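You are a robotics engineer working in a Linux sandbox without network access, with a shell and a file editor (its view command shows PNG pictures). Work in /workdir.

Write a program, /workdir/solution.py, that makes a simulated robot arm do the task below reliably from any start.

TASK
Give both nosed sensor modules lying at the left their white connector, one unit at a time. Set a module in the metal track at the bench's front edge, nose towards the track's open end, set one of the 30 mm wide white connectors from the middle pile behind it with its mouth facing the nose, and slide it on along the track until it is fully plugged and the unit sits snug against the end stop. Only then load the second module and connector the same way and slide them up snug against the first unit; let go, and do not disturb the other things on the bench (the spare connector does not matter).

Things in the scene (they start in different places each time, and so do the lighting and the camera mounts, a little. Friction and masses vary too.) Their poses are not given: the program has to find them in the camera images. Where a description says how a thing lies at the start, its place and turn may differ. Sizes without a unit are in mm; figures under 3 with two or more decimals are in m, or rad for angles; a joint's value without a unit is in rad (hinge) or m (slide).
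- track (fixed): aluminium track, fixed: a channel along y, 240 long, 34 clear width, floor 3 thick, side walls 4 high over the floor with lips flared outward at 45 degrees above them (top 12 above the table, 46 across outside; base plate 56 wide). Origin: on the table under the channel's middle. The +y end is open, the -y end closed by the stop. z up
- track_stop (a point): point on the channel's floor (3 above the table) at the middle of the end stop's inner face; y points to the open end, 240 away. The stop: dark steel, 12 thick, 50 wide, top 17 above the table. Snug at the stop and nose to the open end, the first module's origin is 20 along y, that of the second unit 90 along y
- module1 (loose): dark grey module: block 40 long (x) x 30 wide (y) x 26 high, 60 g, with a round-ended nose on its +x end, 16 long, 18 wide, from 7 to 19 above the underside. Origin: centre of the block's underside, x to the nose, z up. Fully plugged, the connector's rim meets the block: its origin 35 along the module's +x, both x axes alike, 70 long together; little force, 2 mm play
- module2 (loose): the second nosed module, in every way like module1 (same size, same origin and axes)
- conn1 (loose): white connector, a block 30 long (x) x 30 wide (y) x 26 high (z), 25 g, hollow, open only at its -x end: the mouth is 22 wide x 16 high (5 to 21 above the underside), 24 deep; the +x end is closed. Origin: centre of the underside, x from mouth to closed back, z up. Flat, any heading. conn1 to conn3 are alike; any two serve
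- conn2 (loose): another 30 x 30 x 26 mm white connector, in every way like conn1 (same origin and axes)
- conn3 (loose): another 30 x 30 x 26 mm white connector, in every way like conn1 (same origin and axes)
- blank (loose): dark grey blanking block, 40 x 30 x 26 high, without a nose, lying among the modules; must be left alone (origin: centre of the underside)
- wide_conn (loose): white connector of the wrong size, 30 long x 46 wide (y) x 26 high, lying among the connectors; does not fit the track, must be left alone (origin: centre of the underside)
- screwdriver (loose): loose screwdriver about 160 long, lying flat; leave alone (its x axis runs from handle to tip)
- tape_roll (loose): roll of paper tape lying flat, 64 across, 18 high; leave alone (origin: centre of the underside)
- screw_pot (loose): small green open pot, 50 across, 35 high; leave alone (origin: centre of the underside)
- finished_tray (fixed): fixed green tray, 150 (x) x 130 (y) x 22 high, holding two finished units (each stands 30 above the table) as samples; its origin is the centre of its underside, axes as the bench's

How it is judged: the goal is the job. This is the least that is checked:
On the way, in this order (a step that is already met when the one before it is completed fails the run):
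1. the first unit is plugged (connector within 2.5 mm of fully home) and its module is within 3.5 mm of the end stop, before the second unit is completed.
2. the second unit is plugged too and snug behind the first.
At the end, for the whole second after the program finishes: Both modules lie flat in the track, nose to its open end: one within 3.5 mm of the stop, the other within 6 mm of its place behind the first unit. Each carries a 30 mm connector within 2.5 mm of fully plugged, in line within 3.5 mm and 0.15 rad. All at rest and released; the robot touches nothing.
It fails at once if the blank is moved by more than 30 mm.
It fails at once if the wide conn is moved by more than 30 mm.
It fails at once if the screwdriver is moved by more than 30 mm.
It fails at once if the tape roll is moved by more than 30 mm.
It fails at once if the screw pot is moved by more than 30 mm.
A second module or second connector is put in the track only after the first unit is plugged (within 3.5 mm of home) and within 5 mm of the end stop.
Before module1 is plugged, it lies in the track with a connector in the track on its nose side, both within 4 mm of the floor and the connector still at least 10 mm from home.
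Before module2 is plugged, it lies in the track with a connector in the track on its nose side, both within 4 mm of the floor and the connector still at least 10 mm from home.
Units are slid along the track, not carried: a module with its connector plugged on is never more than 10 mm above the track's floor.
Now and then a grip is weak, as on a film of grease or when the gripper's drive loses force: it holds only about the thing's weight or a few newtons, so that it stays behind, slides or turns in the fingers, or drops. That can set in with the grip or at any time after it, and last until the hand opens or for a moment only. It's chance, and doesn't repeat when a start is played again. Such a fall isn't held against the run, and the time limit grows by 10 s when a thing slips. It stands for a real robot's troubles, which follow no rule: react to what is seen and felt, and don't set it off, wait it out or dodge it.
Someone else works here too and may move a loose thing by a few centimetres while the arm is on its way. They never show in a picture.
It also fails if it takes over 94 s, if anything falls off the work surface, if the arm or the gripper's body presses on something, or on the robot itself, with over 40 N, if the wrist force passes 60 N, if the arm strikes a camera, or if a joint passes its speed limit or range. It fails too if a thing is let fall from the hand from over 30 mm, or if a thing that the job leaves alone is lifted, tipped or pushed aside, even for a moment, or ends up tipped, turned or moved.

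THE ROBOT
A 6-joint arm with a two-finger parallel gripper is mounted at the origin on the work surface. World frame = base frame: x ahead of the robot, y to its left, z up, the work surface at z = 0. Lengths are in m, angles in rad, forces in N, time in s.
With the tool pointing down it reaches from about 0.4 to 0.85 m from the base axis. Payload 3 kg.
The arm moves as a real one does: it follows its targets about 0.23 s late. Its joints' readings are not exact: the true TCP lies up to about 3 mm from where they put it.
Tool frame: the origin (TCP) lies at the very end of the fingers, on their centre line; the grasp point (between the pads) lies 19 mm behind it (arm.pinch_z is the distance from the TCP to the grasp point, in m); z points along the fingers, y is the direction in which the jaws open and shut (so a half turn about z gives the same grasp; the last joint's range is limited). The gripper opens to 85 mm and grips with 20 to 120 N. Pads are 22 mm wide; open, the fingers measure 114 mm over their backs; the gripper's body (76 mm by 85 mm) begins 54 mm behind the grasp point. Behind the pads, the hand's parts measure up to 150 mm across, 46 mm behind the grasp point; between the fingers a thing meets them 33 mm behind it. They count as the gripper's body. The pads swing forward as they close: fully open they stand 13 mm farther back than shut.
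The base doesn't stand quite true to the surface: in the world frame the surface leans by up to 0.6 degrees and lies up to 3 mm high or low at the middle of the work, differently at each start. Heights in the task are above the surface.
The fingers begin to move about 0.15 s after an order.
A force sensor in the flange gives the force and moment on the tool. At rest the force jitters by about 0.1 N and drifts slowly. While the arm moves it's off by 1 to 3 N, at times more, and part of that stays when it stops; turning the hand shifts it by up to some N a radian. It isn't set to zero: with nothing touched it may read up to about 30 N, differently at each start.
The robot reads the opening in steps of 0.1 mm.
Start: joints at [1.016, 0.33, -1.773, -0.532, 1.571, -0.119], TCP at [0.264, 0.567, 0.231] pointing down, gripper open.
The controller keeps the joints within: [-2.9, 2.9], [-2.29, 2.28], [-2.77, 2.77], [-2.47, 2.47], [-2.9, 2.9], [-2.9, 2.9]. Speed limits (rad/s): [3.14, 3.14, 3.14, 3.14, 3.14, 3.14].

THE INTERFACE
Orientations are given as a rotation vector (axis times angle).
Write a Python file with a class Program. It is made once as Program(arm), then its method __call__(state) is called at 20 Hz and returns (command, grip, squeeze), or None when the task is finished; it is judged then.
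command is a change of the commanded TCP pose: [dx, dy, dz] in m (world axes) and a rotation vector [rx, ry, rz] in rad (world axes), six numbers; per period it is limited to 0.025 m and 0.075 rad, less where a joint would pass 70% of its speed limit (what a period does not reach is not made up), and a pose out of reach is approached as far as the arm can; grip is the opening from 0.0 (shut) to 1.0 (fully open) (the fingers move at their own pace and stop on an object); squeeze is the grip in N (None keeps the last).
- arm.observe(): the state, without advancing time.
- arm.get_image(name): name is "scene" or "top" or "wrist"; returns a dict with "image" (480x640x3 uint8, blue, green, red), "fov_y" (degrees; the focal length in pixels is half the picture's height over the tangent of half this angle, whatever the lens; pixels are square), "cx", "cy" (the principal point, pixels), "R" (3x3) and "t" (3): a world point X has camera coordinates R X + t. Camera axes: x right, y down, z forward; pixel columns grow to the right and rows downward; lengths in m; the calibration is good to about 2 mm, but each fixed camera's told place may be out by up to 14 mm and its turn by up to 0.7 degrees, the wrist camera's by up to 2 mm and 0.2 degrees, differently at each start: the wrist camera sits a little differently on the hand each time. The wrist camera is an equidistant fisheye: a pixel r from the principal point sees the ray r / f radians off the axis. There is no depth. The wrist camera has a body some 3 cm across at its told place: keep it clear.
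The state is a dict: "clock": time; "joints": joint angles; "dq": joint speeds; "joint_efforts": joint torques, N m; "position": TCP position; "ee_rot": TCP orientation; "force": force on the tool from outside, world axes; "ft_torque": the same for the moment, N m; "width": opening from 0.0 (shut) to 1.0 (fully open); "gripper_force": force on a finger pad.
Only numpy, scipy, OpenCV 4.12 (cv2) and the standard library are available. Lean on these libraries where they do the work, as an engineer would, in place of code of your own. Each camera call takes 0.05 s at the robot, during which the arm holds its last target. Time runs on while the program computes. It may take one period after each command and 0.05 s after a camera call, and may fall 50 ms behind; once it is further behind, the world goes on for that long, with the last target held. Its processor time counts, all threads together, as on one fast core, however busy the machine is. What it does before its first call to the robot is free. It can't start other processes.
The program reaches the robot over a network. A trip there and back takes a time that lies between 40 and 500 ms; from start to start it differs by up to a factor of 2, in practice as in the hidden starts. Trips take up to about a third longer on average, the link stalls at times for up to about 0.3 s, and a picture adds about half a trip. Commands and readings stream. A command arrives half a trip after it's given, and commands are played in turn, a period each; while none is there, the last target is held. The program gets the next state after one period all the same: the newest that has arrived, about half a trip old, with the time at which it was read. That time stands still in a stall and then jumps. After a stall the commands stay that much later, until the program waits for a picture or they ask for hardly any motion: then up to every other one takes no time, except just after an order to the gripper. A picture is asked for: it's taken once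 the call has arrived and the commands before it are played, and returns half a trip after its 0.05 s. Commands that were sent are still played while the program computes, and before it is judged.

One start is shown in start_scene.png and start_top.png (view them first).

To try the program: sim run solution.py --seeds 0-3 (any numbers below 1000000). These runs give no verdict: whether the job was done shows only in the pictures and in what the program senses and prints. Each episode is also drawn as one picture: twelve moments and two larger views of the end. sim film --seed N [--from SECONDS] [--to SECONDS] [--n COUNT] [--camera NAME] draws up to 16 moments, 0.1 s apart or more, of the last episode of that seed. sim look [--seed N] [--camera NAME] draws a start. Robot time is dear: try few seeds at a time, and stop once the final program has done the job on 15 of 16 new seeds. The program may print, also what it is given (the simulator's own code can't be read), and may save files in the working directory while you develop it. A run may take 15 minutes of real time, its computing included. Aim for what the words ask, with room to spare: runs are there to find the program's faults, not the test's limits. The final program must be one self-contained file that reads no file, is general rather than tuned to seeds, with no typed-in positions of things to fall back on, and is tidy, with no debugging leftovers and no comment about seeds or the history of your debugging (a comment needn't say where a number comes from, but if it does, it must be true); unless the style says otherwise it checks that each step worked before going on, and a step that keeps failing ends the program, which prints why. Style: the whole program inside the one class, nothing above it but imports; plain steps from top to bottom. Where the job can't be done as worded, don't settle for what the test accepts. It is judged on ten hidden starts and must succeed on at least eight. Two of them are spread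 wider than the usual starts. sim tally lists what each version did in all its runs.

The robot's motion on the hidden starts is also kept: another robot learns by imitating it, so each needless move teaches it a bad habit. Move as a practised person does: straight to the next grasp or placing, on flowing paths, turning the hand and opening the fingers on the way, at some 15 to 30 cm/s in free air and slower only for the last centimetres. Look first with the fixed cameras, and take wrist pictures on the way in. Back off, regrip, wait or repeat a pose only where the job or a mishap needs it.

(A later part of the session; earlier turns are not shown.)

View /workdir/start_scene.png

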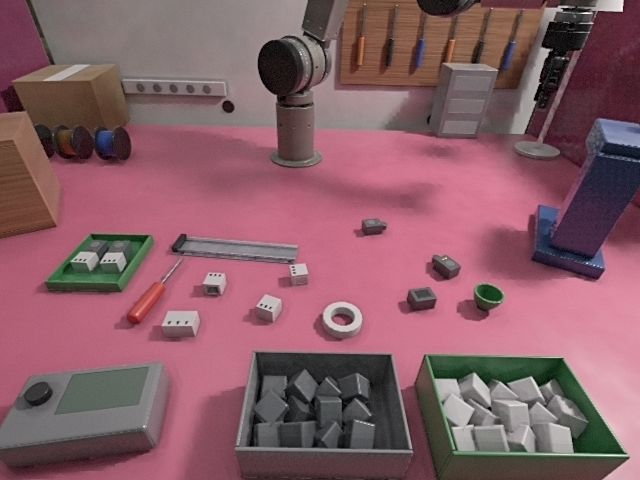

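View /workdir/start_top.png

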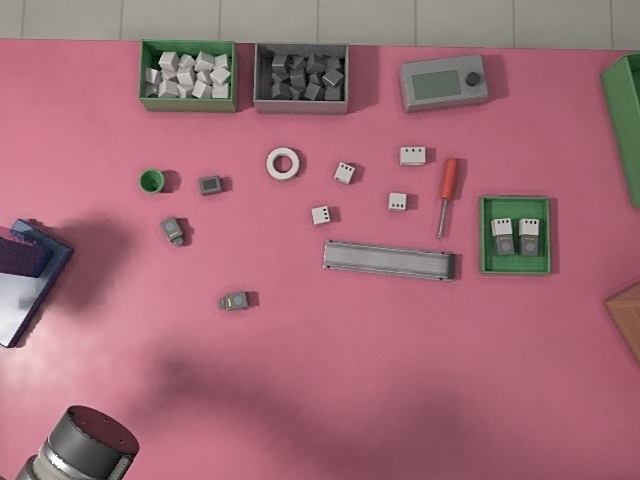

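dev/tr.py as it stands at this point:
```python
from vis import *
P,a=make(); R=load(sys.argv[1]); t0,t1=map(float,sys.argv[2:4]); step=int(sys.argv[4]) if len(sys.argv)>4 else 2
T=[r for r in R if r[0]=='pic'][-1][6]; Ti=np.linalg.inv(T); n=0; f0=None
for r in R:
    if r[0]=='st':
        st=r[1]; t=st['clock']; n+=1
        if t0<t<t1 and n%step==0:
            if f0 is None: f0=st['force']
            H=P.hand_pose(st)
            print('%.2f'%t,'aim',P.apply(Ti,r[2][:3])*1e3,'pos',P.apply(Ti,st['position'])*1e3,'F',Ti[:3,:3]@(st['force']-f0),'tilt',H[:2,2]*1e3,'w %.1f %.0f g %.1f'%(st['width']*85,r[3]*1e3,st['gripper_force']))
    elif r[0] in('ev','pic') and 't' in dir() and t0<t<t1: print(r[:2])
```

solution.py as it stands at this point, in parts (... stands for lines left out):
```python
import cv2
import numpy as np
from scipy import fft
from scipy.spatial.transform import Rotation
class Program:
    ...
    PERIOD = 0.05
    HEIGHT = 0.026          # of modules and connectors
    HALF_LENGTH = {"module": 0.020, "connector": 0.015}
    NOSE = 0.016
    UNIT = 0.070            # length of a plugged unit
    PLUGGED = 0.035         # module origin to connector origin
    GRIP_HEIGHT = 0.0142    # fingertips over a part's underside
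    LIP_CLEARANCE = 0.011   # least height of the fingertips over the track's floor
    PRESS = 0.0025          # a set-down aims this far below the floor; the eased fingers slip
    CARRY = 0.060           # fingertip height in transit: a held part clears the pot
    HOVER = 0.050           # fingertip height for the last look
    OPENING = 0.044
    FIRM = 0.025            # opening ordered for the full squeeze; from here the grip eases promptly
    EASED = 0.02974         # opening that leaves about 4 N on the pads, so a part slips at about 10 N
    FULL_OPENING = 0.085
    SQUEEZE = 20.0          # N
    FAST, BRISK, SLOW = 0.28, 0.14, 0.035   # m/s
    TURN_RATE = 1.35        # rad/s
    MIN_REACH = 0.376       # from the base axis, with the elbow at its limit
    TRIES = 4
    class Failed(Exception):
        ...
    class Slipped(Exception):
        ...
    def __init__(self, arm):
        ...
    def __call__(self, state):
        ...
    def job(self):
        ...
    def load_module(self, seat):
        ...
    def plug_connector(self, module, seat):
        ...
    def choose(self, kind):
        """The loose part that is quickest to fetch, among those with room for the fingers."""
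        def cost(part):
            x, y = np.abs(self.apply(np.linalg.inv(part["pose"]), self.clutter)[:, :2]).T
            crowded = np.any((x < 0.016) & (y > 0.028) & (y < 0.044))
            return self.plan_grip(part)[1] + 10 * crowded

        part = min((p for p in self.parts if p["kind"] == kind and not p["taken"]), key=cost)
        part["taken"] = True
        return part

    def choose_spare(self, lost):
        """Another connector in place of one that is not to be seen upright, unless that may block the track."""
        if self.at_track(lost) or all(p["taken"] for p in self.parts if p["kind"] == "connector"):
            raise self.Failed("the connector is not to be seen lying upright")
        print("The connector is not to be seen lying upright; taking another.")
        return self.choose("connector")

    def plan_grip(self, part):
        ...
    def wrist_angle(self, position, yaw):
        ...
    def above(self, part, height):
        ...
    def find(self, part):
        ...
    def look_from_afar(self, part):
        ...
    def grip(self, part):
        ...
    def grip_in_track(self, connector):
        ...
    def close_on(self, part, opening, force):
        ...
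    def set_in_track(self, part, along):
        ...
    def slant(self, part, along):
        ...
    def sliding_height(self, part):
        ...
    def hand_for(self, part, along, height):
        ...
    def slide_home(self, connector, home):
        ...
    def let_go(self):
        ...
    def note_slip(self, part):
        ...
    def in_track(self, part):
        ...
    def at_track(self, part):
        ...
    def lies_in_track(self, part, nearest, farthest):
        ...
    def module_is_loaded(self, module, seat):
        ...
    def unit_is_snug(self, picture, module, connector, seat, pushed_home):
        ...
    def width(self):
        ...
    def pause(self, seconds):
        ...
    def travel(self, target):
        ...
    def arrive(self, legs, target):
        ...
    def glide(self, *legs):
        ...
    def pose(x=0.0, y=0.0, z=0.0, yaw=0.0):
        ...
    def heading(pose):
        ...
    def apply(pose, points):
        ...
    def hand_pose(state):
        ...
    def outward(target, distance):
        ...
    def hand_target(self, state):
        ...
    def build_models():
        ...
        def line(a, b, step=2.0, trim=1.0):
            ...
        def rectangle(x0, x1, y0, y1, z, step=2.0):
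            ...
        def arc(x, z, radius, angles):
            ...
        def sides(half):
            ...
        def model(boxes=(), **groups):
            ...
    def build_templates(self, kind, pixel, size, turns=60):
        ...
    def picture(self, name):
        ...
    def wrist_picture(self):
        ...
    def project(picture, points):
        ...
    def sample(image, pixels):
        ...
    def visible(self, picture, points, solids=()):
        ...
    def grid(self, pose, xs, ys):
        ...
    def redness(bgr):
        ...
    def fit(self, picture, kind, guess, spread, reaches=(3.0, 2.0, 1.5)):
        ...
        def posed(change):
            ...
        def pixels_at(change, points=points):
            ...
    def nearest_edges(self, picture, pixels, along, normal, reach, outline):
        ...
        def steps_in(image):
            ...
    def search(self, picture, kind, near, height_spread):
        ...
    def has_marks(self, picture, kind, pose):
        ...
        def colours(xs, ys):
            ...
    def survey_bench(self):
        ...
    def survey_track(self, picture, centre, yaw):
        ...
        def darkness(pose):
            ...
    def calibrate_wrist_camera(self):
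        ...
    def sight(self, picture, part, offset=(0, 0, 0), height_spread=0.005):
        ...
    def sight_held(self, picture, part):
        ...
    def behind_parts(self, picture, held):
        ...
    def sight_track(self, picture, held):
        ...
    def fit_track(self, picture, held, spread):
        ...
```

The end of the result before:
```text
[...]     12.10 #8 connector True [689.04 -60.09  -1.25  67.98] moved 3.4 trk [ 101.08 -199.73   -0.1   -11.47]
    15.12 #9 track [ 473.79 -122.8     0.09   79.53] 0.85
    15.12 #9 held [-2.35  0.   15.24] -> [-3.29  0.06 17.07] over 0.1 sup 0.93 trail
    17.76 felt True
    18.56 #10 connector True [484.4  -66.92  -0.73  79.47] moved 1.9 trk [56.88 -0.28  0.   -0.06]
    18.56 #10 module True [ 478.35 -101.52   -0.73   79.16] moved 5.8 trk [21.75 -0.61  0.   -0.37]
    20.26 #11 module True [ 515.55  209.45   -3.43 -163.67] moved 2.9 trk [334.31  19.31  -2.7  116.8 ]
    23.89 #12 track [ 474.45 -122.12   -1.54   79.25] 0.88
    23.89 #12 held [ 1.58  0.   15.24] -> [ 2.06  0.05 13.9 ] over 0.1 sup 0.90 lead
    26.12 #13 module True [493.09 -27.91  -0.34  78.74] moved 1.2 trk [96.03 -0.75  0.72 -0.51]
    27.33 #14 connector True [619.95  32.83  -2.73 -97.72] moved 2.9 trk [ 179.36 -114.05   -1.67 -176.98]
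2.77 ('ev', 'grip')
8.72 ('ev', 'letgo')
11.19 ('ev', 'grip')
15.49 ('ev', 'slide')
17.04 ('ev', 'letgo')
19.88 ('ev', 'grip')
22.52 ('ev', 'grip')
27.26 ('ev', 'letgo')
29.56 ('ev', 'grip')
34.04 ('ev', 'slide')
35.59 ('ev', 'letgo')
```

```bash
cd /workdir/dev && python3 tr.py 50928722 19.8 24.2 1
```

```text
19.82 aim [ 366.53 -202.68   45.91] pos [ 343.23 -188.97   49.44] F [0. 0. 0.] tilt [0.76 1.39] w 44.0 44 g 0.0
19.88 aim [ 366.62 -202.75   45.9 ] pos [ 349.2  -192.69   49.37] F [-0.87 -0.92  1.07] tilt [0.74 1.38] w 44.0 44 g 0.0
('pic', 11)
('ev', 'grip')
19.93 aim [ 366.59 -202.77   45.65] pos [ 353.5  -195.43   49.1 ] F [-0.14 -0.13  1.28] tilt [0.72 1.38] w 44.0 44 g 0.0
20.12 aim [ 366.44 -202.85   44.53] pos [ 363.29 -200.98   47.48] F [-0.77  0.51  0.8 ] tilt [-0.45  1.13] w 44.0 44 g 0.0
20.17 aim [ 366.12 -203.04   42.04] pos [ 364.44 -201.55   47.2 ] F [-0.82  0.33  1.29] tilt [-0.67  1.09] w 44.0 44 g 0.0
20.22 aim [ 365.66 -203.3    38.2 ] pos [ 365.23 -201.94   46.97] F [-1.3  -0.03  1.01] tilt [-0.84  1.04] w 44.0 44 g 0.0
20.27 aim [ 365.19 -203.58   33.56] pos [ 365.76 -202.21   46.76] F [-0.7   0.59  1.25] tilt [-0.93  1.02] w 44.0 44 g 0.0
20.31 aim [ 364.84 -203.78   28.89] pos [ 366.06 -202.39   46.49] F [-1.17  0.89  1.05] tilt [-1.03  1.  ] w 44.0 44 g 0.0
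20.31 aim [ 364.65 -203.89   24.71] pos [ 366.06 -202.39   46.49] F [-1.17  0.89  1.05] tilt [-1.03  1.  ] w 44.0 44 g 0.0
20.31 aim [ 364.6  -203.92   21.04] pos [ 366.06 -202.39   46.49] F [-1.17  0.89  1.05] tilt [-1.03  1.  ] w 44.0 44 g 0.0
20.31 aim [ 364.59 -203.92   17.72] pos [ 366.06 -202.39   46.49] F [-1.17  0.89  1.05] tilt [-1.03  1.  ] w 44.0 44 g 0.0
20.31 aim [ 364.59 -203.92   14.91] pos [ 366.06 -202.39   46.49] F [-1.17  0.89  1.05] tilt [-1.03  1.  ] w 44.0 44 g 0.0
20.56 aim [ 364.59 -203.92   12.88] pos [ 366.2  -201.86   36.82] F [-0.56 -0.34  1.4 ] tilt [-6.72 -0.37] w 44.0 44 g 0.0
20.62 aim [ 364.59 -203.92   11.7 ] pos [ 366.23 -202.27   35.6 ] F [-1.07  0.01  1.26] tilt [-5.44 -0.06] w 44.0 44 g 0.0
20.67 aim [ 364.59 -203.92   11.21] pos [ 366.27 -202.6    34.65] F [-0.41 -0.35  1.64] tilt [-4.43  0.19] w 44.0 44 g 0.0
20.72 aim [ 364.59 -203.92   11.1 ] pos [ 366.31 -202.94   33.13] F [-0.65 -0.2   1.77] tilt [-3.41  0.42] w 44.0 44 g 0.0
20.77 aim [ 364.59 -203.92   11.1 ] pos [ 366.32 -203.17   30.86] F [0.15 1.2  1.13] tilt [-2.79  0.56] w 44.0 44 g 0.0
20.82 aim [ 364.59 -203.92   11.1 ] pos [ 366.33 -203.3    28.07] F [-0.65  0.58  1.41] tilt [-2.47  0.64] w 44.0 44 g 0.0
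20.87 aim [ 364.59 -203.92   11.1 ] pos [ 366.34 -203.37   25.07] F [-0.31 -0.42  1.83] tilt [-2.3   0.69] w 44.0 25 g 0.0
20.92 aim [ 364.59 -203.92   11.1 ] pos [ 366.35 -203.41   22.09] F [-1.11  0.1   1.02] tilt [-2.18  0.72] w 44.0 25 g 0.0
20.97 aim [ 364.59 -203.92   11.1 ] pos [ 366.35 -203.44   19.36] F [-0.55 -0.23  0.75] tilt [-2.11  0.74] w 44.0 25 g 0.0
21.02 aim [ 364.59 -203.92   11.1 ] pos [ 366.34 -203.46   17.06] F [-0.96  0.04  1.62] tilt [-2.03  0.75] w 44.0 25 g 0.0
21.06 aim [ 364.59 -203.92   11.1 ] pos [ 366.35 -203.48   15.55] F [-0.97  0.01  1.3 ] tilt [-1.93  0.77] w 44.0 25 g 0.0
21.12 aim [ 364.59 -203.92   11.1 ] pos [ 366.36 -203.52   14.04] F [-0.18  0.15  1.21] tilt [-1.77  0.81] w 44.0 25 g 0.0
21.17 aim [ 364.59 -203.92   11.1 ] pos [ 366.36 -203.56   13.19] F [-0.84  0.5   0.96] tilt [-1.6   0.86] w 43.5 25 g 0.0
21.21 aim [ 364.59 -203.92   11.1 ] pos [ 366.36 -203.61   12.74] F [-0.28  0.23  0.98] tilt [-1.42  0.89] w 38.1 25 g 0.0
21.26 aim [ 364.59 -203.92   11.1 ] pos [ 366.37 -203.65   12.37] F [-0.19  0.44  1.01] tilt [-1.3   0.97] w 30.7 25 g 0.0
21.31 aim [ 364.59 -203.92   11.36] pos [ 366.38 -203.95   12.45] F [-0.05  1.12  6.6 ] tilt [-0.32  1.17] w 29.3 25 g 21.3
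21.37 aim [ 364.59 -203.92   12.49] pos [ 366.4  -204.09   12.43] F [-0.49  1.2   7.21] tilt [0.11 1.27] w 29.3 25 g 21.3
21.42 aim [ 364.59 -203.92   15.11] pos [ 366.41 -204.16   12.43] F [-0.54  1.19  7.48] tilt [0.35 1.32] w 29.3 25 g 21.4
21.47 aim [ 364.59 -203.92   19.49] pos [ 366.4  -204.17   12.36] F [-0.51 -0.28  2.72] tilt [0.35 1.32] w 29.3 25 g 21.0
21.51 aim [ 364.59 -203.92   25.36] pos [ 366.39 -204.1    12.19] F [-0.72 -0.64  3.09] tilt [0.09 1.26] w 29.3 25 g 21.1
21.57 aim [ 364.59 -203.92   32.1 ] pos [ 366.39 -204.02   12.02] F [-0.71  0.06  1.72] tilt [-0.2   1.17] w 29.7 25 g 6.6
21.61 aim [ 364.57 -203.91   39.09] pos [ 366.38 -204.02   12.02] F [-0.45 -0.37  1.57] tilt [-0.2   1.19] w 29.7 25 g 5.0
21.67 aim [ 364.11 -203.55   45.78] pos [ 366.22 -204.05   12.02] F [-0.51  0.17  1.65] tilt [-0.19  1.18] w 29.7 25 g 4.7
21.72 aim [ 362.22 -202.07   51.54] pos [ 365.78 -204.15   12.02] F [-0.63 -0.37  1.84] tilt [-0.2   1.19] w 29.7 25 g 4.6
21.76 aim [ 357.97 -198.73   55.74] pos [ 365.5  -204.37   12.72] F [-0.55  0.18  0.76] tilt [0.34 1.3 ] w 29.7 25 g 4.5
21.82 aim [ 350.98 -193.25   58.14] pos [ 365.24 -204.53   15.94] F [-0.47 -0.59 -0.62] tilt [-0.38  1.15] w 29.7 25 g 3.8
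21.87 aim [ 341.68 -185.96   59.02] pos [ 365.13 -204.93   20.62] F [-1.12  0.38 -1.11] tilt [-0.19  1.18] w 29.7 25 g 2.3
21.91 aim [ 342.01 -186.25   58.84] pos [ 365.08 -205.45   25.56] F [-0.68  0.04 -0.61] tilt [0.81 1.43] w 26.6 44 g 0.0
21.97 aim [ 343.23 -187.31   58.19] pos [ 364.88 -206.32   33.39] F [ 0.1   0.2  -0.07] tilt [3.01 1.94] w 25.1 44 g 0.0
22.02 aim [ 345.56 -189.33   56.96] pos [ 364.14 -206.11   39.9 ] F [-0.28  0.23  0.41] tilt [4.19 2.23] w 25.1 44 g 0.0
22.07 aim [ 348.74 -192.1    55.27] pos [ 362.37 -204.75   45.5 ] F [-0.42 -0.66  0.06] tilt [4.54 2.29] w 25.1 44 g 0.0
22.11 aim [ 352.21 -195.11   53.43] pos [ 359.79 -202.77   49.49] F [ 0.03 -0.92  1.18] tilt [4.82 2.34] w 25.1 44 g 0.0
22.16 aim [ 355.4  -197.88   51.73] pos [ 355.58 -199.56   53.25] F [-0.82  0.23  0.46] tilt [4.9  2.31] w 25.1 44 g 0.0
22.22 aim [ 358.06 -200.19   50.32] pos [ 351.02 -195.59   55.73] F [-0.42  0.68  0.88] tilt [3.01 1.86] w 25.6 44 g 0.0
22.27 aim [ 360.3  -202.14   49.13] pos [ 348.38 -193.11   56.72] F [-0.84  0.58  1.65] tilt [1.27 1.48] w 32.1 44 g 0.0
22.32 aim [ 362.15 -203.75   48.14] pos [ 347.32 -191.91   57.06] F [-1.2   0.19  1.23] tilt [0.31 1.27] w 39.4 44 g 0.0
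22.37 aim [ 363.45 -204.87   47.46] pos [ 347.27 -191.81   57.06] F [-0.97 -0.68  1.16] tilt [0.19 1.26] w 43.8 44 g 0.0
22.42 aim [ 364.16 -205.5    47.08] pos [ 347.28 -191.81   57.06] F [-1.02 -0.27  0.97] tilt [0.2  1.27] w 44.0 44 g 0.0
22.47 aim [ 364.44 -205.74   46.93] pos [ 347.39 -193.27   57.04] F [-1.28  0.31  0.94] tilt [1.49 1.52] w 44.0 44 g 0.0
22.52 aim [ 364.49 -205.78   46.9 ] pos [ 348.7  -195.44   56.11] F [-1.22 -0.02  0.98] tilt [1.49 1.52] w 44.0 44 g 0.0
('pic', 12)
('ev', 'grip')
22.57 aim [ 364.51 -205.78   46.64] pos [ 351.02 -197.61   54.71] F [-1.   -0.1   1.11] tilt [1.16 1.48] w 44.0 44 g 0.0
22.84 aim [ 364.55 -205.76   45.51] pos [ 362.19 -204.61   48.69] F [-1.19  0.49  1.16] tilt [-0.67  1.08] w 44.0 44 g 0.0
22.88 aim [ 364.66 -205.71   42.99] pos [ 362.9  -204.96   48.34] F [-0.85  0.86  0.72] tilt [-0.78  1.05] w 44.0 44 g 0.0
22.94 aim [ 364.81 -205.64   39.07] pos [ 363.61 -205.31   48.03] F [-1.61  0.6   1.2 ] tilt [-0.84  1.02] w 44.0 44 g 0.0
22.99 aim [ 364.97 -205.56   34.32] pos [ 364.01 -205.49   47.79] F [-0.74  0.21  0.91] tilt [-0.89  1.03] w 44.0 44 g 0.0
23.03 aim [ 365.09 -205.51   29.53] pos [ 364.24 -205.54   47.44] F [-1.47  0.23  1.76] tilt [-1.18  0.95] w 44.0 44 g 0.0
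23.08 aim [ 365.16 -205.48   25.27] pos [ 364.44 -205.34   46.46] F [-0.52  0.28  1.55] tilt [-2.47  0.65] w 44.0 44 g 0.0
23.14 aim [ 365.18 -205.47   21.54] pos [ 364.58 -204.56   43.96] F [-0.47  0.44  1.78] tilt [-6.13 -0.2 ] w 44.0 44 g 0.0
23.19 aim [ 365.18 -205.46   18.17] pos [ 364.69 -203.92   40.99] F [-0.38  0.48  1.11] tilt [-8.75 -0.8 ] w 44.0 44 g 0.0
23.24 aim [ 365.18 -205.46   15.29] pos [ 364.86 -204.2    38.26] F [-0.59 -0.53  0.24] tilt [-7.3  -0.48] w 44.0 44 g 0.0
23.29 aim [ 365.18 -205.46   13.17] pos [ 365.01 -204.35   34.95] F [-0.51  0.69  1.99] tilt [-6.2  -0.22] w 44.0 44 g 0.0
23.34 aim [ 365.18 -205.46   11.92] pos [ 365.14 -204.58   31.43] F [-1.09  0.58  1.18] tilt [-5.36 -0.02] w 44.0 44 g 0.0
23.39 aim [ 365.18 -205.46   11.39] pos [ 365.25 -204.96   28.06] F [-1.09  0.23  1.68] tilt [-4.17  0.25] w 44.0 44 g 0.0
23.43 aim [ 365.18 -205.46   11.27] pos [ 365.3  -205.11   25.8 ] F [-0.86  0.8   1.22] tilt [-3.64  0.38] w 44.0 44 g 0.0
23.49 aim [ 365.18 -205.46   11.27] pos [ 365.36 -205.21   21.5 ] F [-0.37  0.54  1.5 ] tilt [-3.09  0.5 ] w 44.0 44 g 0.0
23.54 aim [ 365.18 -205.46   11.27] pos [ 365.39 -205.23   18.74] F [-1.    0.04  1.71] tilt [-2.83  0.56] w 44.0 44 g 0.0
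23.59 aim [ 365.18 -205.46   11.27] pos [ 365.4  -205.27   16.57] F [-0.76  0.03  0.6 ] tilt [-2.56  0.63] w 44.0 25 g 0.0
23.64 aim [ 365.18 -205.46   11.27] pos [ 365.42 -205.3    14.95] F [-0.56 -0.    1.01] tilt [-2.3   0.69] w 44.0 25 g 0.0
23.69 aim [ 365.18 -205.46   11.27] pos [ 365.43 -205.36   13.85] F [-0.42  0.07  1.11] tilt [-2.03  0.75] w 44.0 25 g 0.0
23.73 aim [ 365.18 -205.46   11.27] pos [ 365.45 -205.4    13.23] F [-1.55  0.02  0.27] tilt [-1.81  0.81] w 44.0 25 g 0.0
23.79 aim [ 365.18 -205.46   11.27] pos [ 365.46 -205.46   12.68] F [-0.86  0.55  0.74] tilt [-1.53  0.88] w 44.0 25 g 0.0
23.84 aim [ 365.18 -205.46   11.27] pos [ 365.47 -205.5    12.39] F [-0.83  0.69  1.21] tilt [-1.36  0.92] w 40.5 25 g 0.0
23.89 aim [ 365.18 -205.46   11.27] pos [ 365.47 -205.53   12.21] F [-1.11  0.8   1.85] tilt [-1.24  0.94] w 33.2 25 g 0.0
23.94 aim [ 365.18 -205.46   11.52] pos [ 365.48 -205.74   12.3 ] F [-1.2   0.07  0.05] tilt [-0.52  1.02] w 29.2 25 g 21.5
23.99 aim [ 365.18 -205.46   12.66] pos [ 365.44 -205.75   12.32] F [-1.06  0.67 -0.17] tilt [-0.45  0.89] w 29.2 25 g 21.5
24.04 aim [ 365.18 -205.46   15.28] pos [ 365.44 -205.75   12.31] F [-0.97  0.64  0.05] tilt [-0.46  0.89] w 29.2 25 g 21.5
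24.09 aim [ 365.18 -205.46   19.66] pos [ 365.44 -205.76   12.32] F [-0.81  0.47  0.  ] tilt [-0.43  0.88] w 29.2 25 g 21.5
24.14 aim [ 365.18 -205.46   25.52] pos [ 365.45 -205.76   12.33] F [-0.53  0.42  0.19] tilt [-0.42  0.89] w 29.2 25 g 21.5
24.19 aim [ 365.18 -205.46   32.27] pos [ 365.44 -205.76   12.33] F [-0.62  0.56  0.4 ] tilt [-0.43  0.9 ] w 29.2 25 g 21.5
```

```bash
cd /workdir && python3 - <<'E'
s=open('solution.py').read()
a='''        part = min((p for p in self.parts if p["kind"] == kind and not p["taken"]), key=cost)
'''
b='''        part = min((p for p in self.parts if p["kind"] == kind and not p["taken"]), key=cost, default=None)
        if part is None:
            raise self.Failed(f"no {kind} is left")
'''
assert a in s; s=s.replace(a,b)
a='''        if self.at_track(lost) or all(p["taken"] for p in self.parts if p["kind"] == "connector"):
            raise self.Failed("the connector is not to be seen lying upright")
'''
b='''        if self.at_track(lost):
            raise self.Failed("the connector is not to be seen lying upright")
'''
assert a in s; s=s.replace(a,b)
open('solution.py','w').write(s)
E
awk 'length>120' solution.py; sim run solution.py --seeds 100-107
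```

```text
seed 100: ran (37.47 s, 0.17 s of it while the program computed)
  peaks (forces smoothed over 0.04 s; joint_speed as a share of its limit): {'wrist_N': 11.63, 'joint_speed': 0.48}
  printed:
    Both units are plugged and snug.
seed 101: ran (37.27 s, 0.14 s of it while the program computed)
  peaks (forces smoothed over 0.04 s; joint_speed as a share of its limit): {'wrist_N': 10.33, 'joint_speed': 0.54}
  printed:
    Both units are plugged and snug.
seed 102: ran (35.61 s, 0.13 s of it while the program computed)
  peaks (forces smoothed over 0.04 s; joint_speed as a share of its limit): {'wrist_N': 10.38, 'joint_speed': 0.47}; upsets: ['module1 was moved 26 mm at 1.9 s']
  printed:
    Both units are plugged and snug.
seed 103: ran (36.81 s, 0.17 s of it while the program computed)
  peaks (forces smoothed over 0.04 s; joint_speed as a share of its limit): {'wrist_N': 10.56, 'joint_speed': 0.57}; upsets: ['module1 was moved 18 mm at 2.3 s']
  printed:
    Both units are plugged and snug.
seed 104: ran (37.4 s, 0.07 s of it while the program computed)
  peaks (forces smoothed over 0.04 s; joint_speed as a share of its limit): {'wrist_N': 13.39, 'joint_speed': 0.53}
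  printed:
    Both units are plugged and snug.
seed 105: ran (38.64 s, 0.09 s of it while the program computed)
  peaks (forces smoothed over 0.04 s; joint_speed as a share of its limit): {'wrist_N': 10.82, 'joint_speed': 0.59}; upsets: ['module1 was moved 29 mm at 1.6 s']
  printed:
    The unit is not plugged and snug yet; taking the connector again.
    Both units are plugged and snug.
seed 106: ran (40.01 s, 0.22 s of it while the program computed)
  peaks (forces smoothed over 0.04 s; joint_speed as a share of its limit): {'wrist_N': 9.44, 'joint_speed': 0.27}
  printed:
    The grip on the connector failed; fetching it again.
    Both units are plugged and snug.
seed 107: ran (36.02 s, 0.07 s of it while the program computed)
  peaks (forces smoothed over 0.04 s; joint_speed as a share of its limit): {'wrist_N': 11.02, 'joint_speed': 0.52}
  printed:
    Both units are plugged and snug.
seed 100 drawn, picture: /workdir/pics/film_49_100.png
seed 101 drawn, picture: /workdir/pics/film_49_101.png
seed 102 drawn, picture: /workdir/pics/film_49_102.png
seed 103 drawn, picture: /workdir/pics/film_49_103.png
seed 104 drawn, picture: /workdir/pics/film_49_104.png
seed 105 drawn, picture: /workdir/pics/film_49_105.png
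seed 106 drawn, picture: /workdir/pics/film_49_106.png
seed 107 drawn, picture: /workdir/pics/film_49_107.png
8 run
```

View /workdir/pics/film_49_105.png

View /workdir/pics/film_49_106.png

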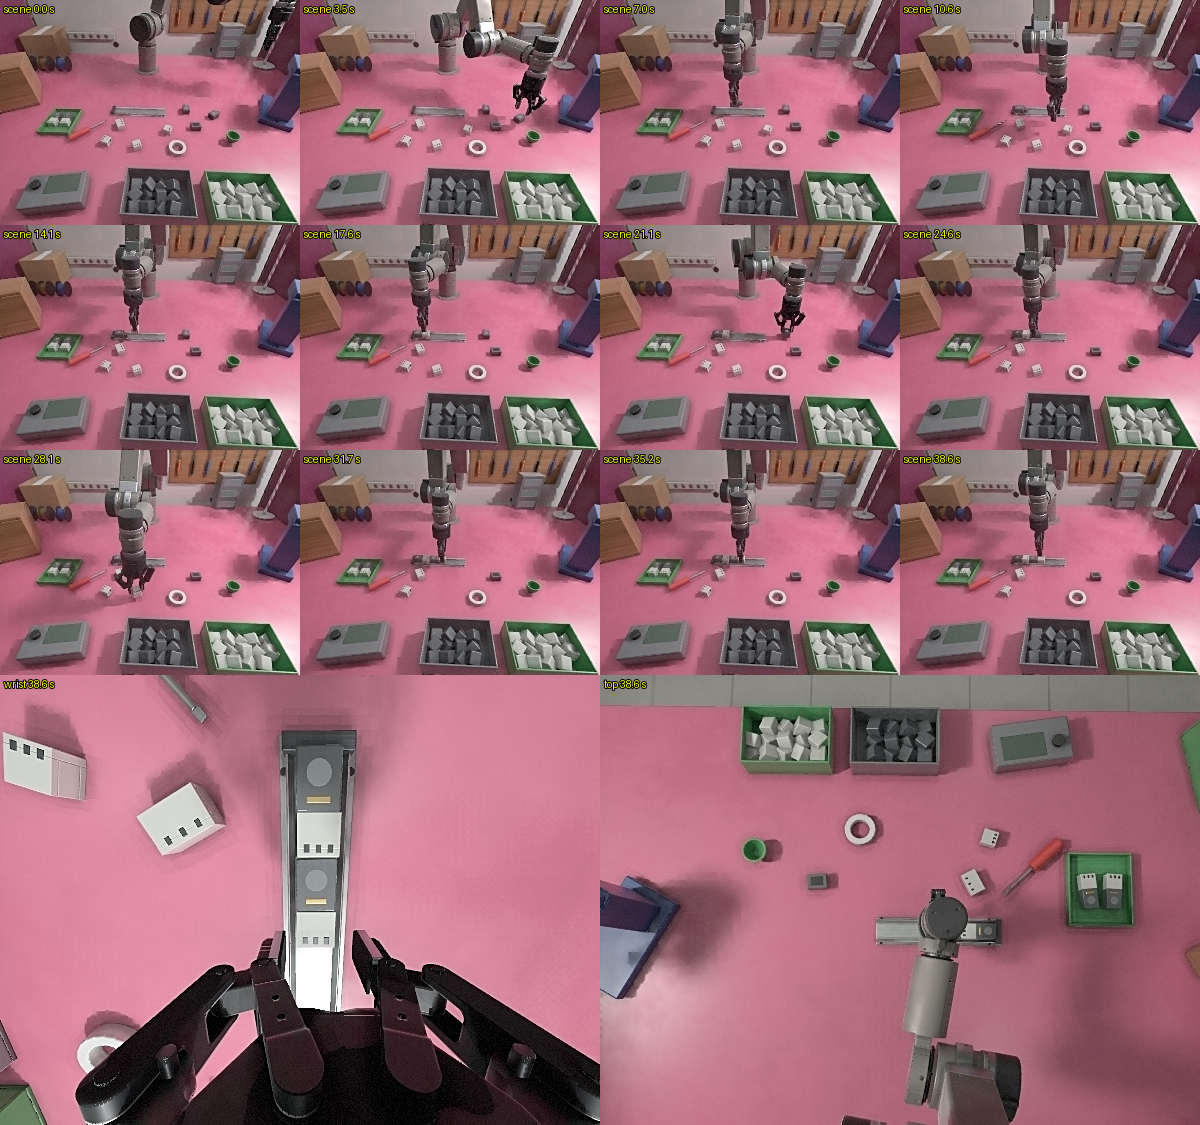

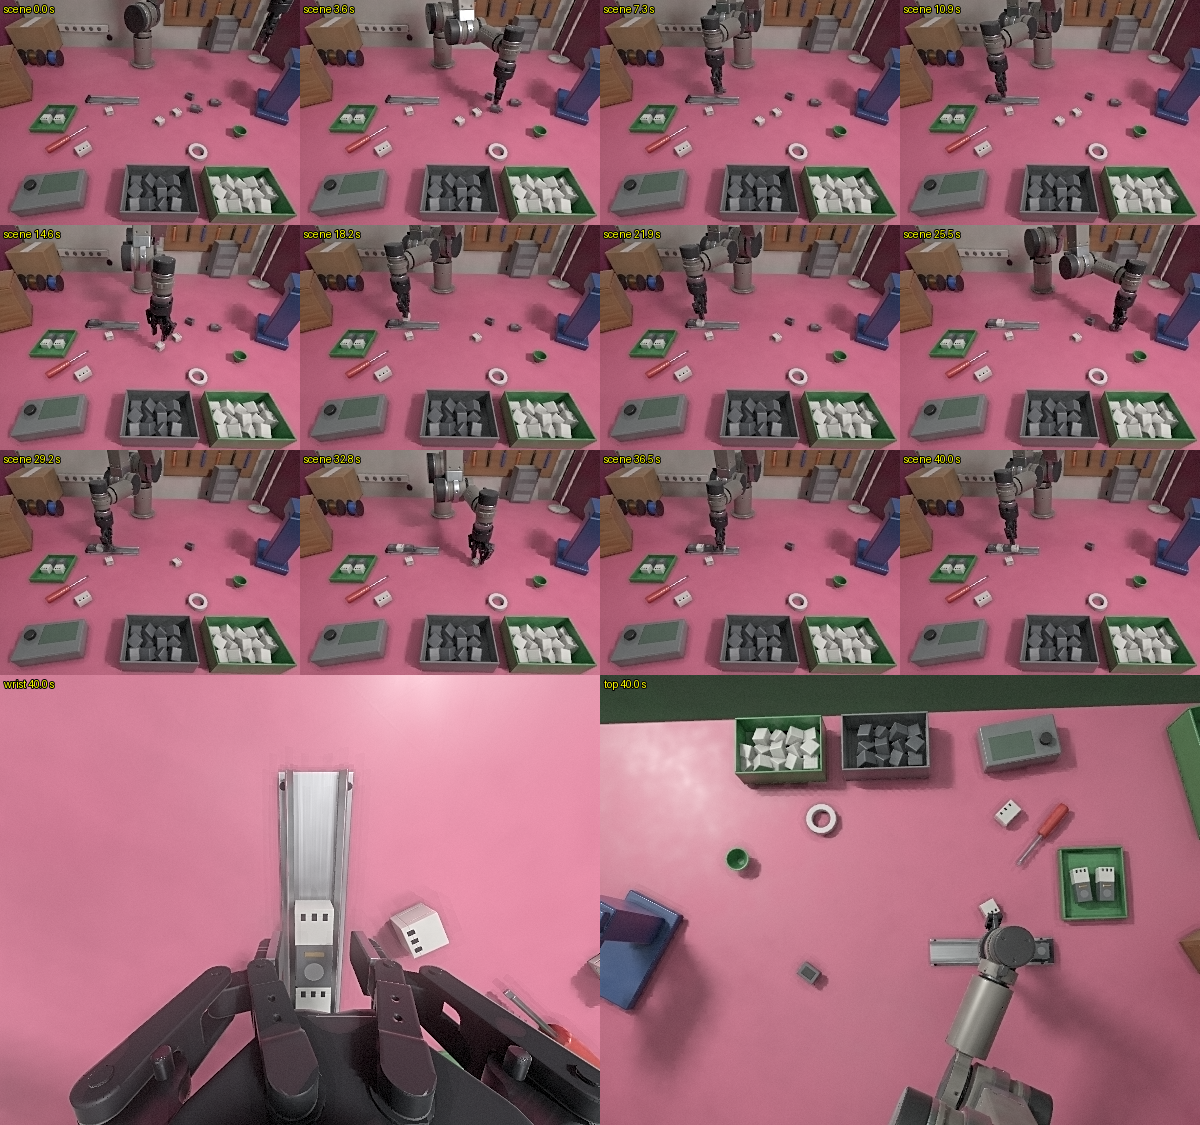

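```bash
cd /workdir && sim film --seed 105 --from 15 --to 20 --n 12 --camera wrist; sim film --seed 106 --from 11.5 --to 16.5 --n 12 --camera wrist
```

```bash
cd /workdir && sim run solution.py --seeds 108-115
```

```text
picture: /workdir/pics/part_0_105.png
picture: /workdir/pics/part_1_106.png
```

```text
seed 108: ran (37.41 s, 0.15 s of it while the program computed)
  peaks (forces smoothed over 0.04 s; joint_speed as a share of its limit): {'wrist_N': 11.07, 'joint_speed': 0.49}; upsets: ['module1 was moved 27 mm at 1.9 s']
  printed:
    The grip on the module failed; fetching it again.
    Both units are plugged and snug.
seed 109: ran (35.85 s, 0.08 s of it while the program computed)
  peaks (forces smoothed over 0.04 s; joint_speed as a share of its limit): {'wrist_N': 11.55, 'joint_speed': 0.38}
  printed:
    Both units are plugged and snug.
seed 110: ran (36.99 s, 0.13 s of it while the program computed)
  peaks (forces smoothed over 0.04 s; joint_speed as a share of its limit): {'wrist_N': 11.35, 'joint_speed': 0.57}
  printed:
    Both units are plugged and snug.
seed 111: ran (34.95 s, 0.15 s of it while the program computed)
  peaks (forces smoothed over 0.04 s; joint_speed as a share of its limit): {'wrist_N': 12.28, 'joint_speed': 0.45}
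  printed:
    Both units are plugged and snug.
seed 112: ran (37.82 s, 0.09 s of it while the program computed)
  peaks (forces smoothed over 0.04 s; joint_speed as a share of its limit): {'wrist_N': 9.93, 'joint_speed': 0.49}
  printed:
    Both units are plugged and snug.
seed 113: ran (36.69 s, 0.08 s of it while the program computed)
  peaks (forces smoothed over 0.04 s; joint_speed as a share of its limit): {'wrist_N': 10.69, 'joint_speed': 0.55}
  printed:
    Both units are plugged and snug.
seed 114: ran (36.98 s, 0.23 s of it while the program computed)
  peaks (forces smoothed over 0.04 s; joint_speed as a share of its limit): {'wrist_N': 9.7, 'joint_speed': 0.53}
  printed:
    Both units are plugged and snug.
seed 115: ran (35.78 s, 0.13 s of it while the program computed)
  peaks (forces smoothed over 0.04 s; joint_speed as a share of its limit): {'wrist_N': 13.68, 'joint_speed': 0.44}
  printed:
    Both units are plugged and snug.
seed 108 drawn, picture: /workdir/pics/film_57_108.png
seed 109 drawn, picture: /workdir/pics/film_57_109.png
seed 110 drawn, picture: /workdir/pics/film_57_110.png
seed 111 drawn, picture: /workdir/pics/film_57_111.png
seed 112 drawn, picture: /workdir/pics/film_57_112.png
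seed 113 drawn, picture: /workdir/pics/film_57_113.png
seed 114 drawn, picture: /workdir/pics/film_57_114.png
seed 115 drawn, picture: /workdir/pics/film_57_115.png
8 run
```

```bash
cd /workdir && python3 - <<'E'
import cv2,numpy as np,glob
T=[]
for s in range(100,116):
    im=cv2.imread(glob.glob(f'pics/film_*_{s}.png')[-1])
    c=im[675+40:675+360,215:415].copy()
    c=cv2.resize(c,None,fx=1.2,fy=1.2,interpolation=cv2.INTER_CUBIC)
    cv2.putText(c,str(s),(2,16),0,0.6,(0,255,255),2); T.append(c)
cv2.imwrite('pics/ends.png',np.vstack([np.hstack(T[:8]),np.hstack(T[8:])]))
E
sim film --seed 108 --from 3 --to 24 --n 16 --camera wrist; sim tally | tail -3
```

View /workdir/pics/ends.png

View /workdir/pics/part_0_105.png

View /workdir/pics/part_1_106.png

```text
picture: /workdir/pics/part_2_108.png
version 14, dev/run.py: 8 runs, on seeds 19,22,31,35,37,51,58,78; peak wrist force 13 N, highest fall 0 mm, largest shift of a thing to be left alone 0 mm
version 15, dev/run.py: 4 runs, on seeds 14-16,37; peak wrist force 12 N, highest fall 0 mm, largest shift of a thing to be left alone 0 mm
version 16, solution.py as it stands: 16 runs, on seeds 100-115; peak wrist force 14 N, highest fall 0 mm, largest shift of a thing to be left alone 0 mm
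```

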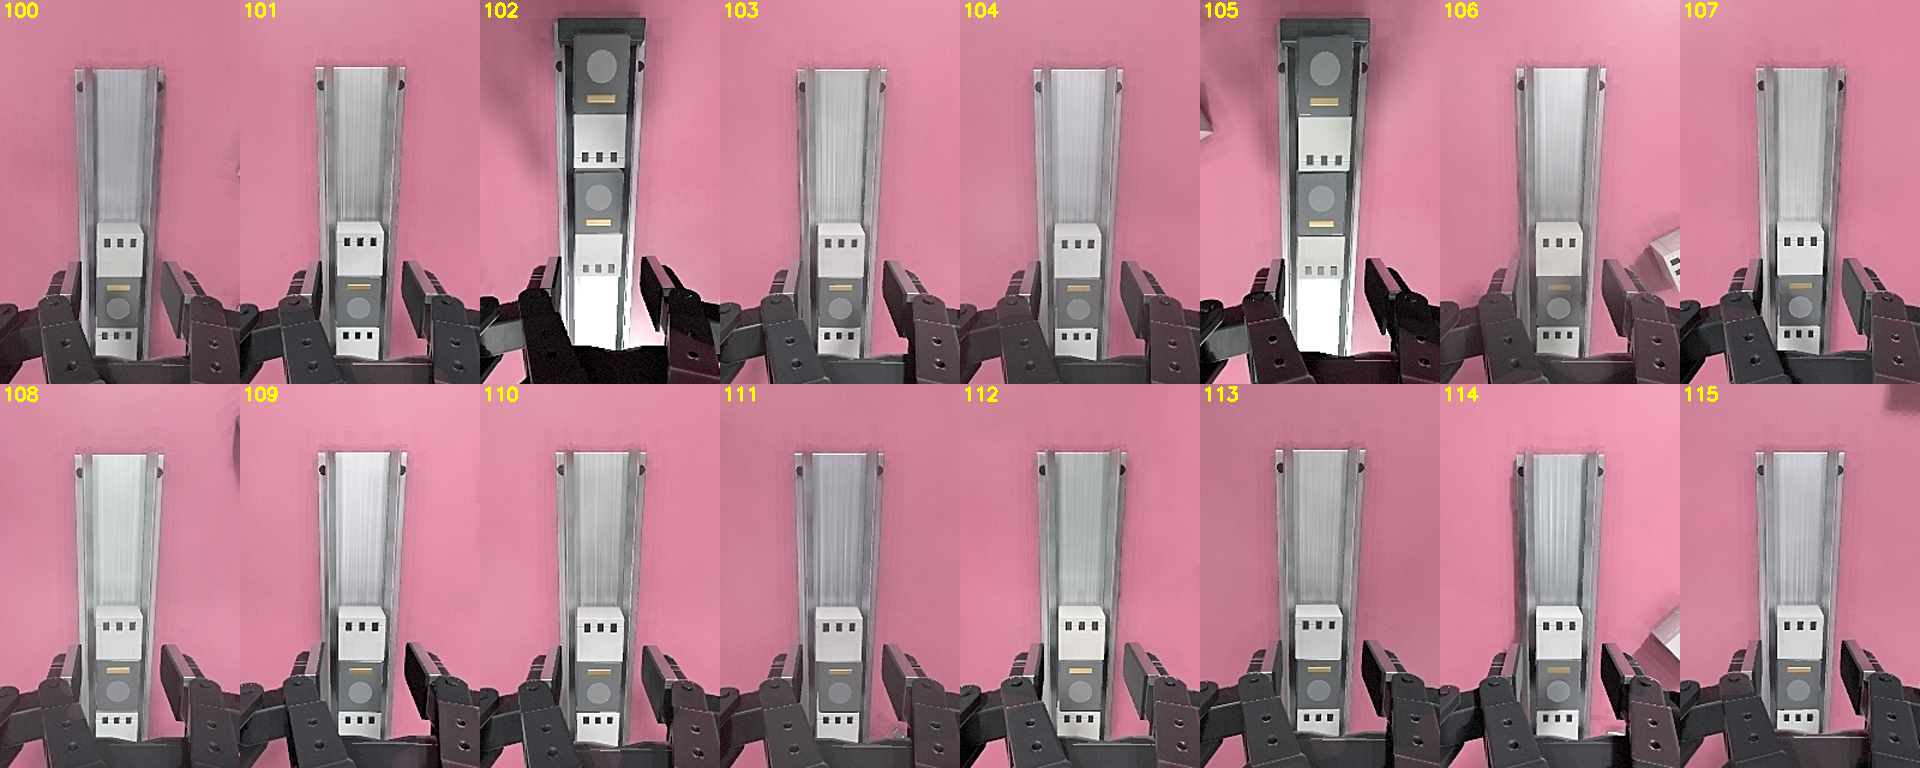

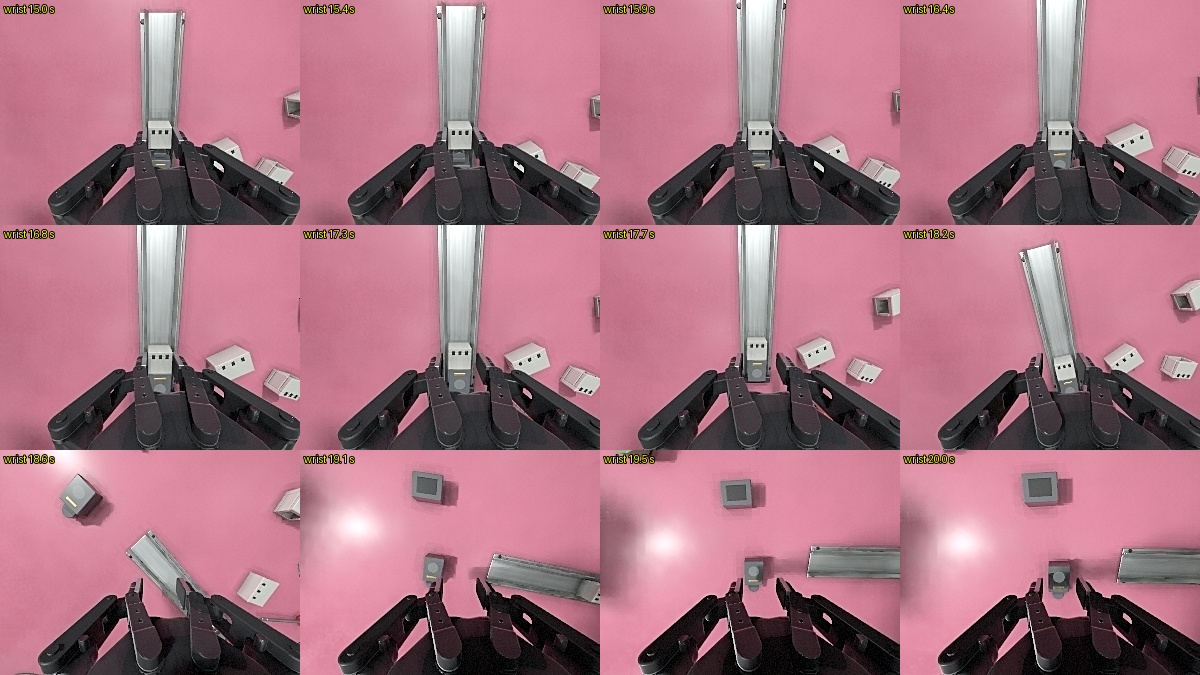

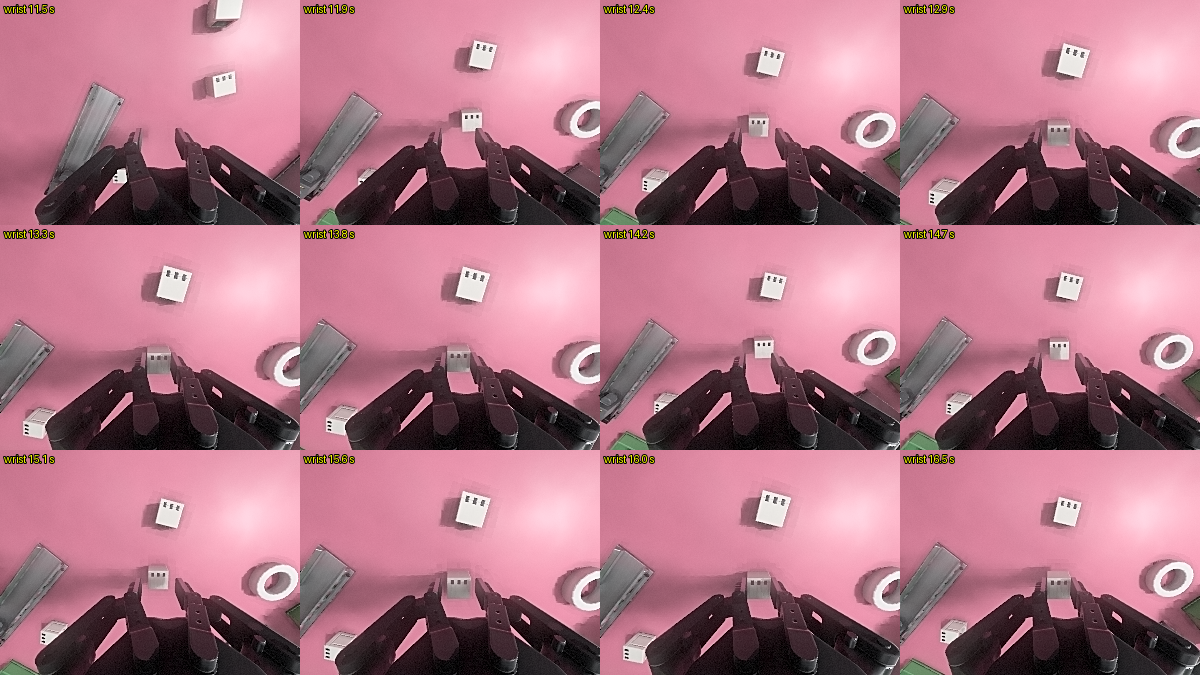

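```bash
cd /workdir && sim film --seed 105 --from 32.4 --to 38.4 --n 16 --camera wrist
```

View /workdir/pics/part_2_108.png

```text
picture: /workdir/pics/part_3_105.png
```

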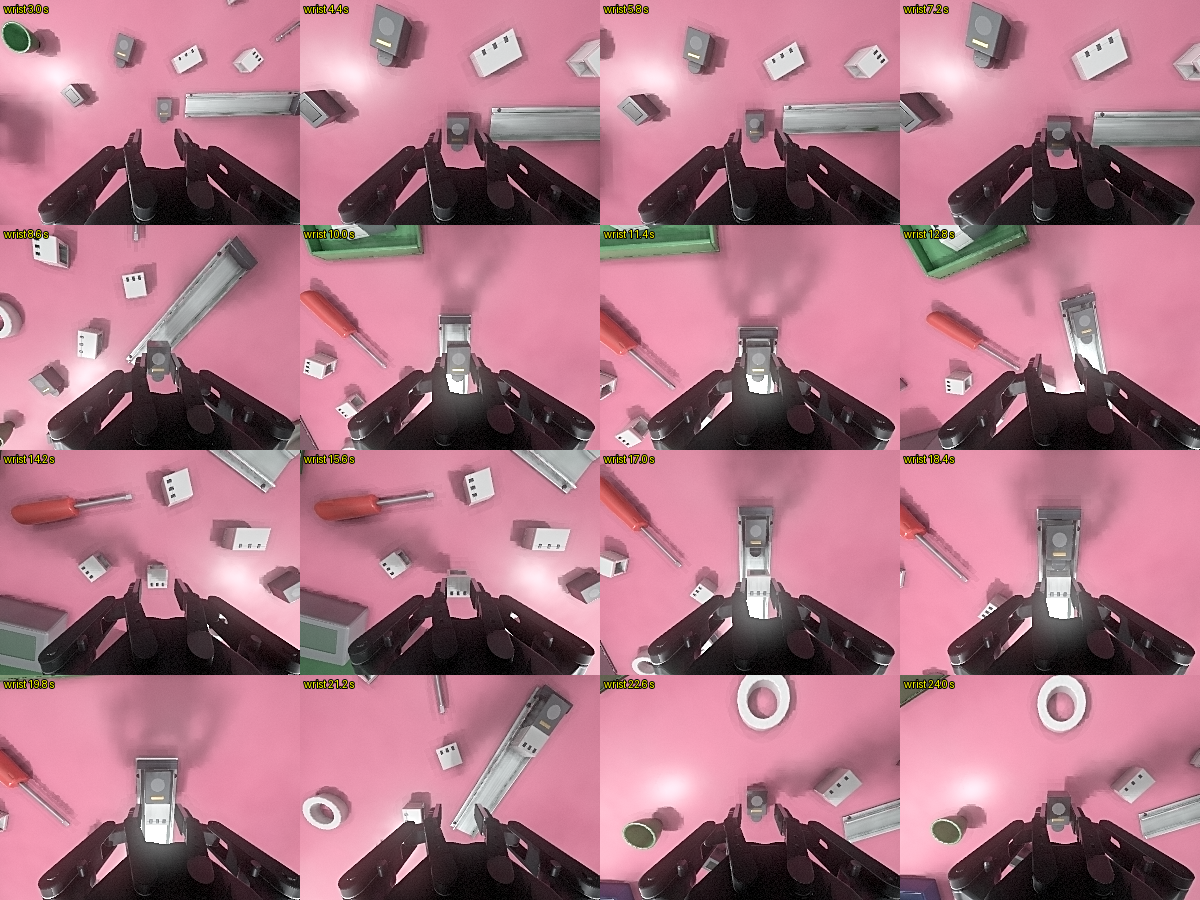

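View /workdir/pics/part_3_105.png

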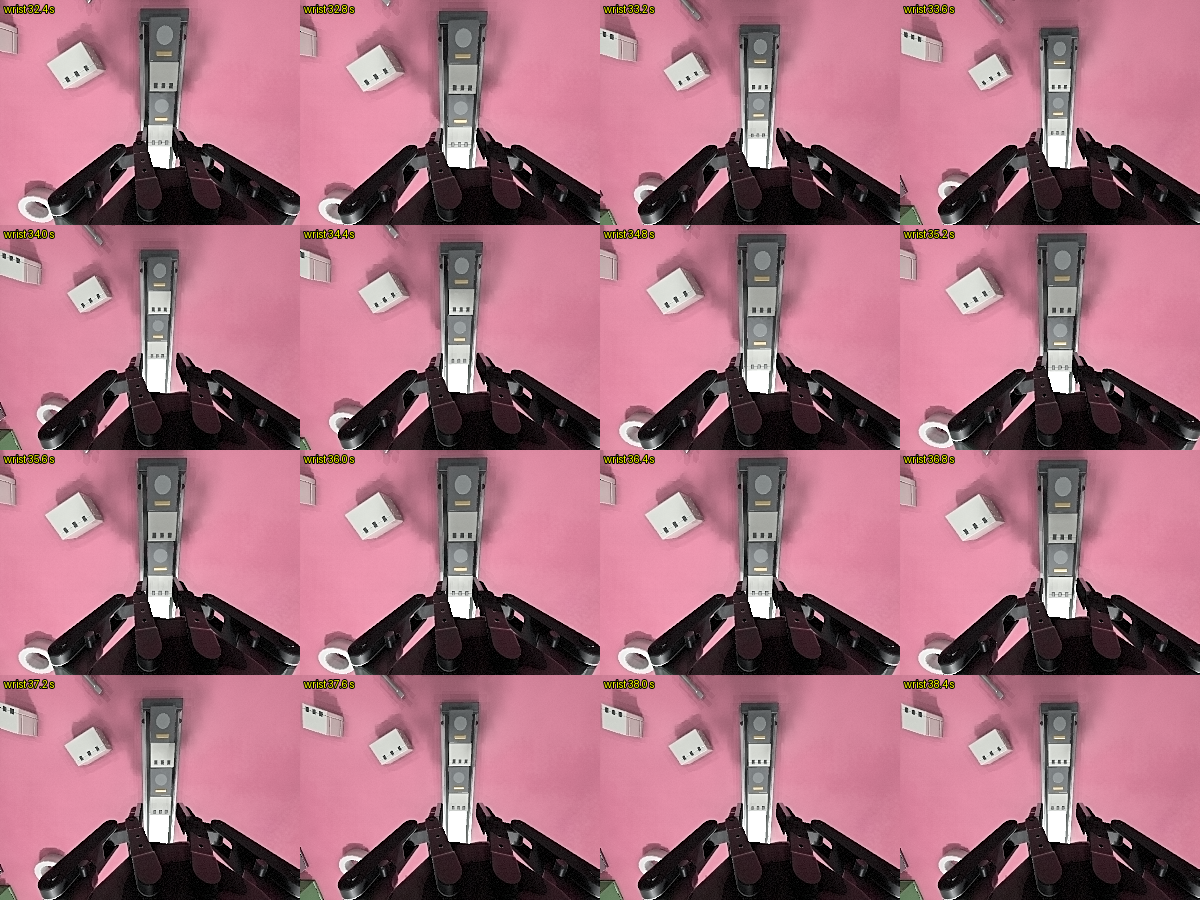

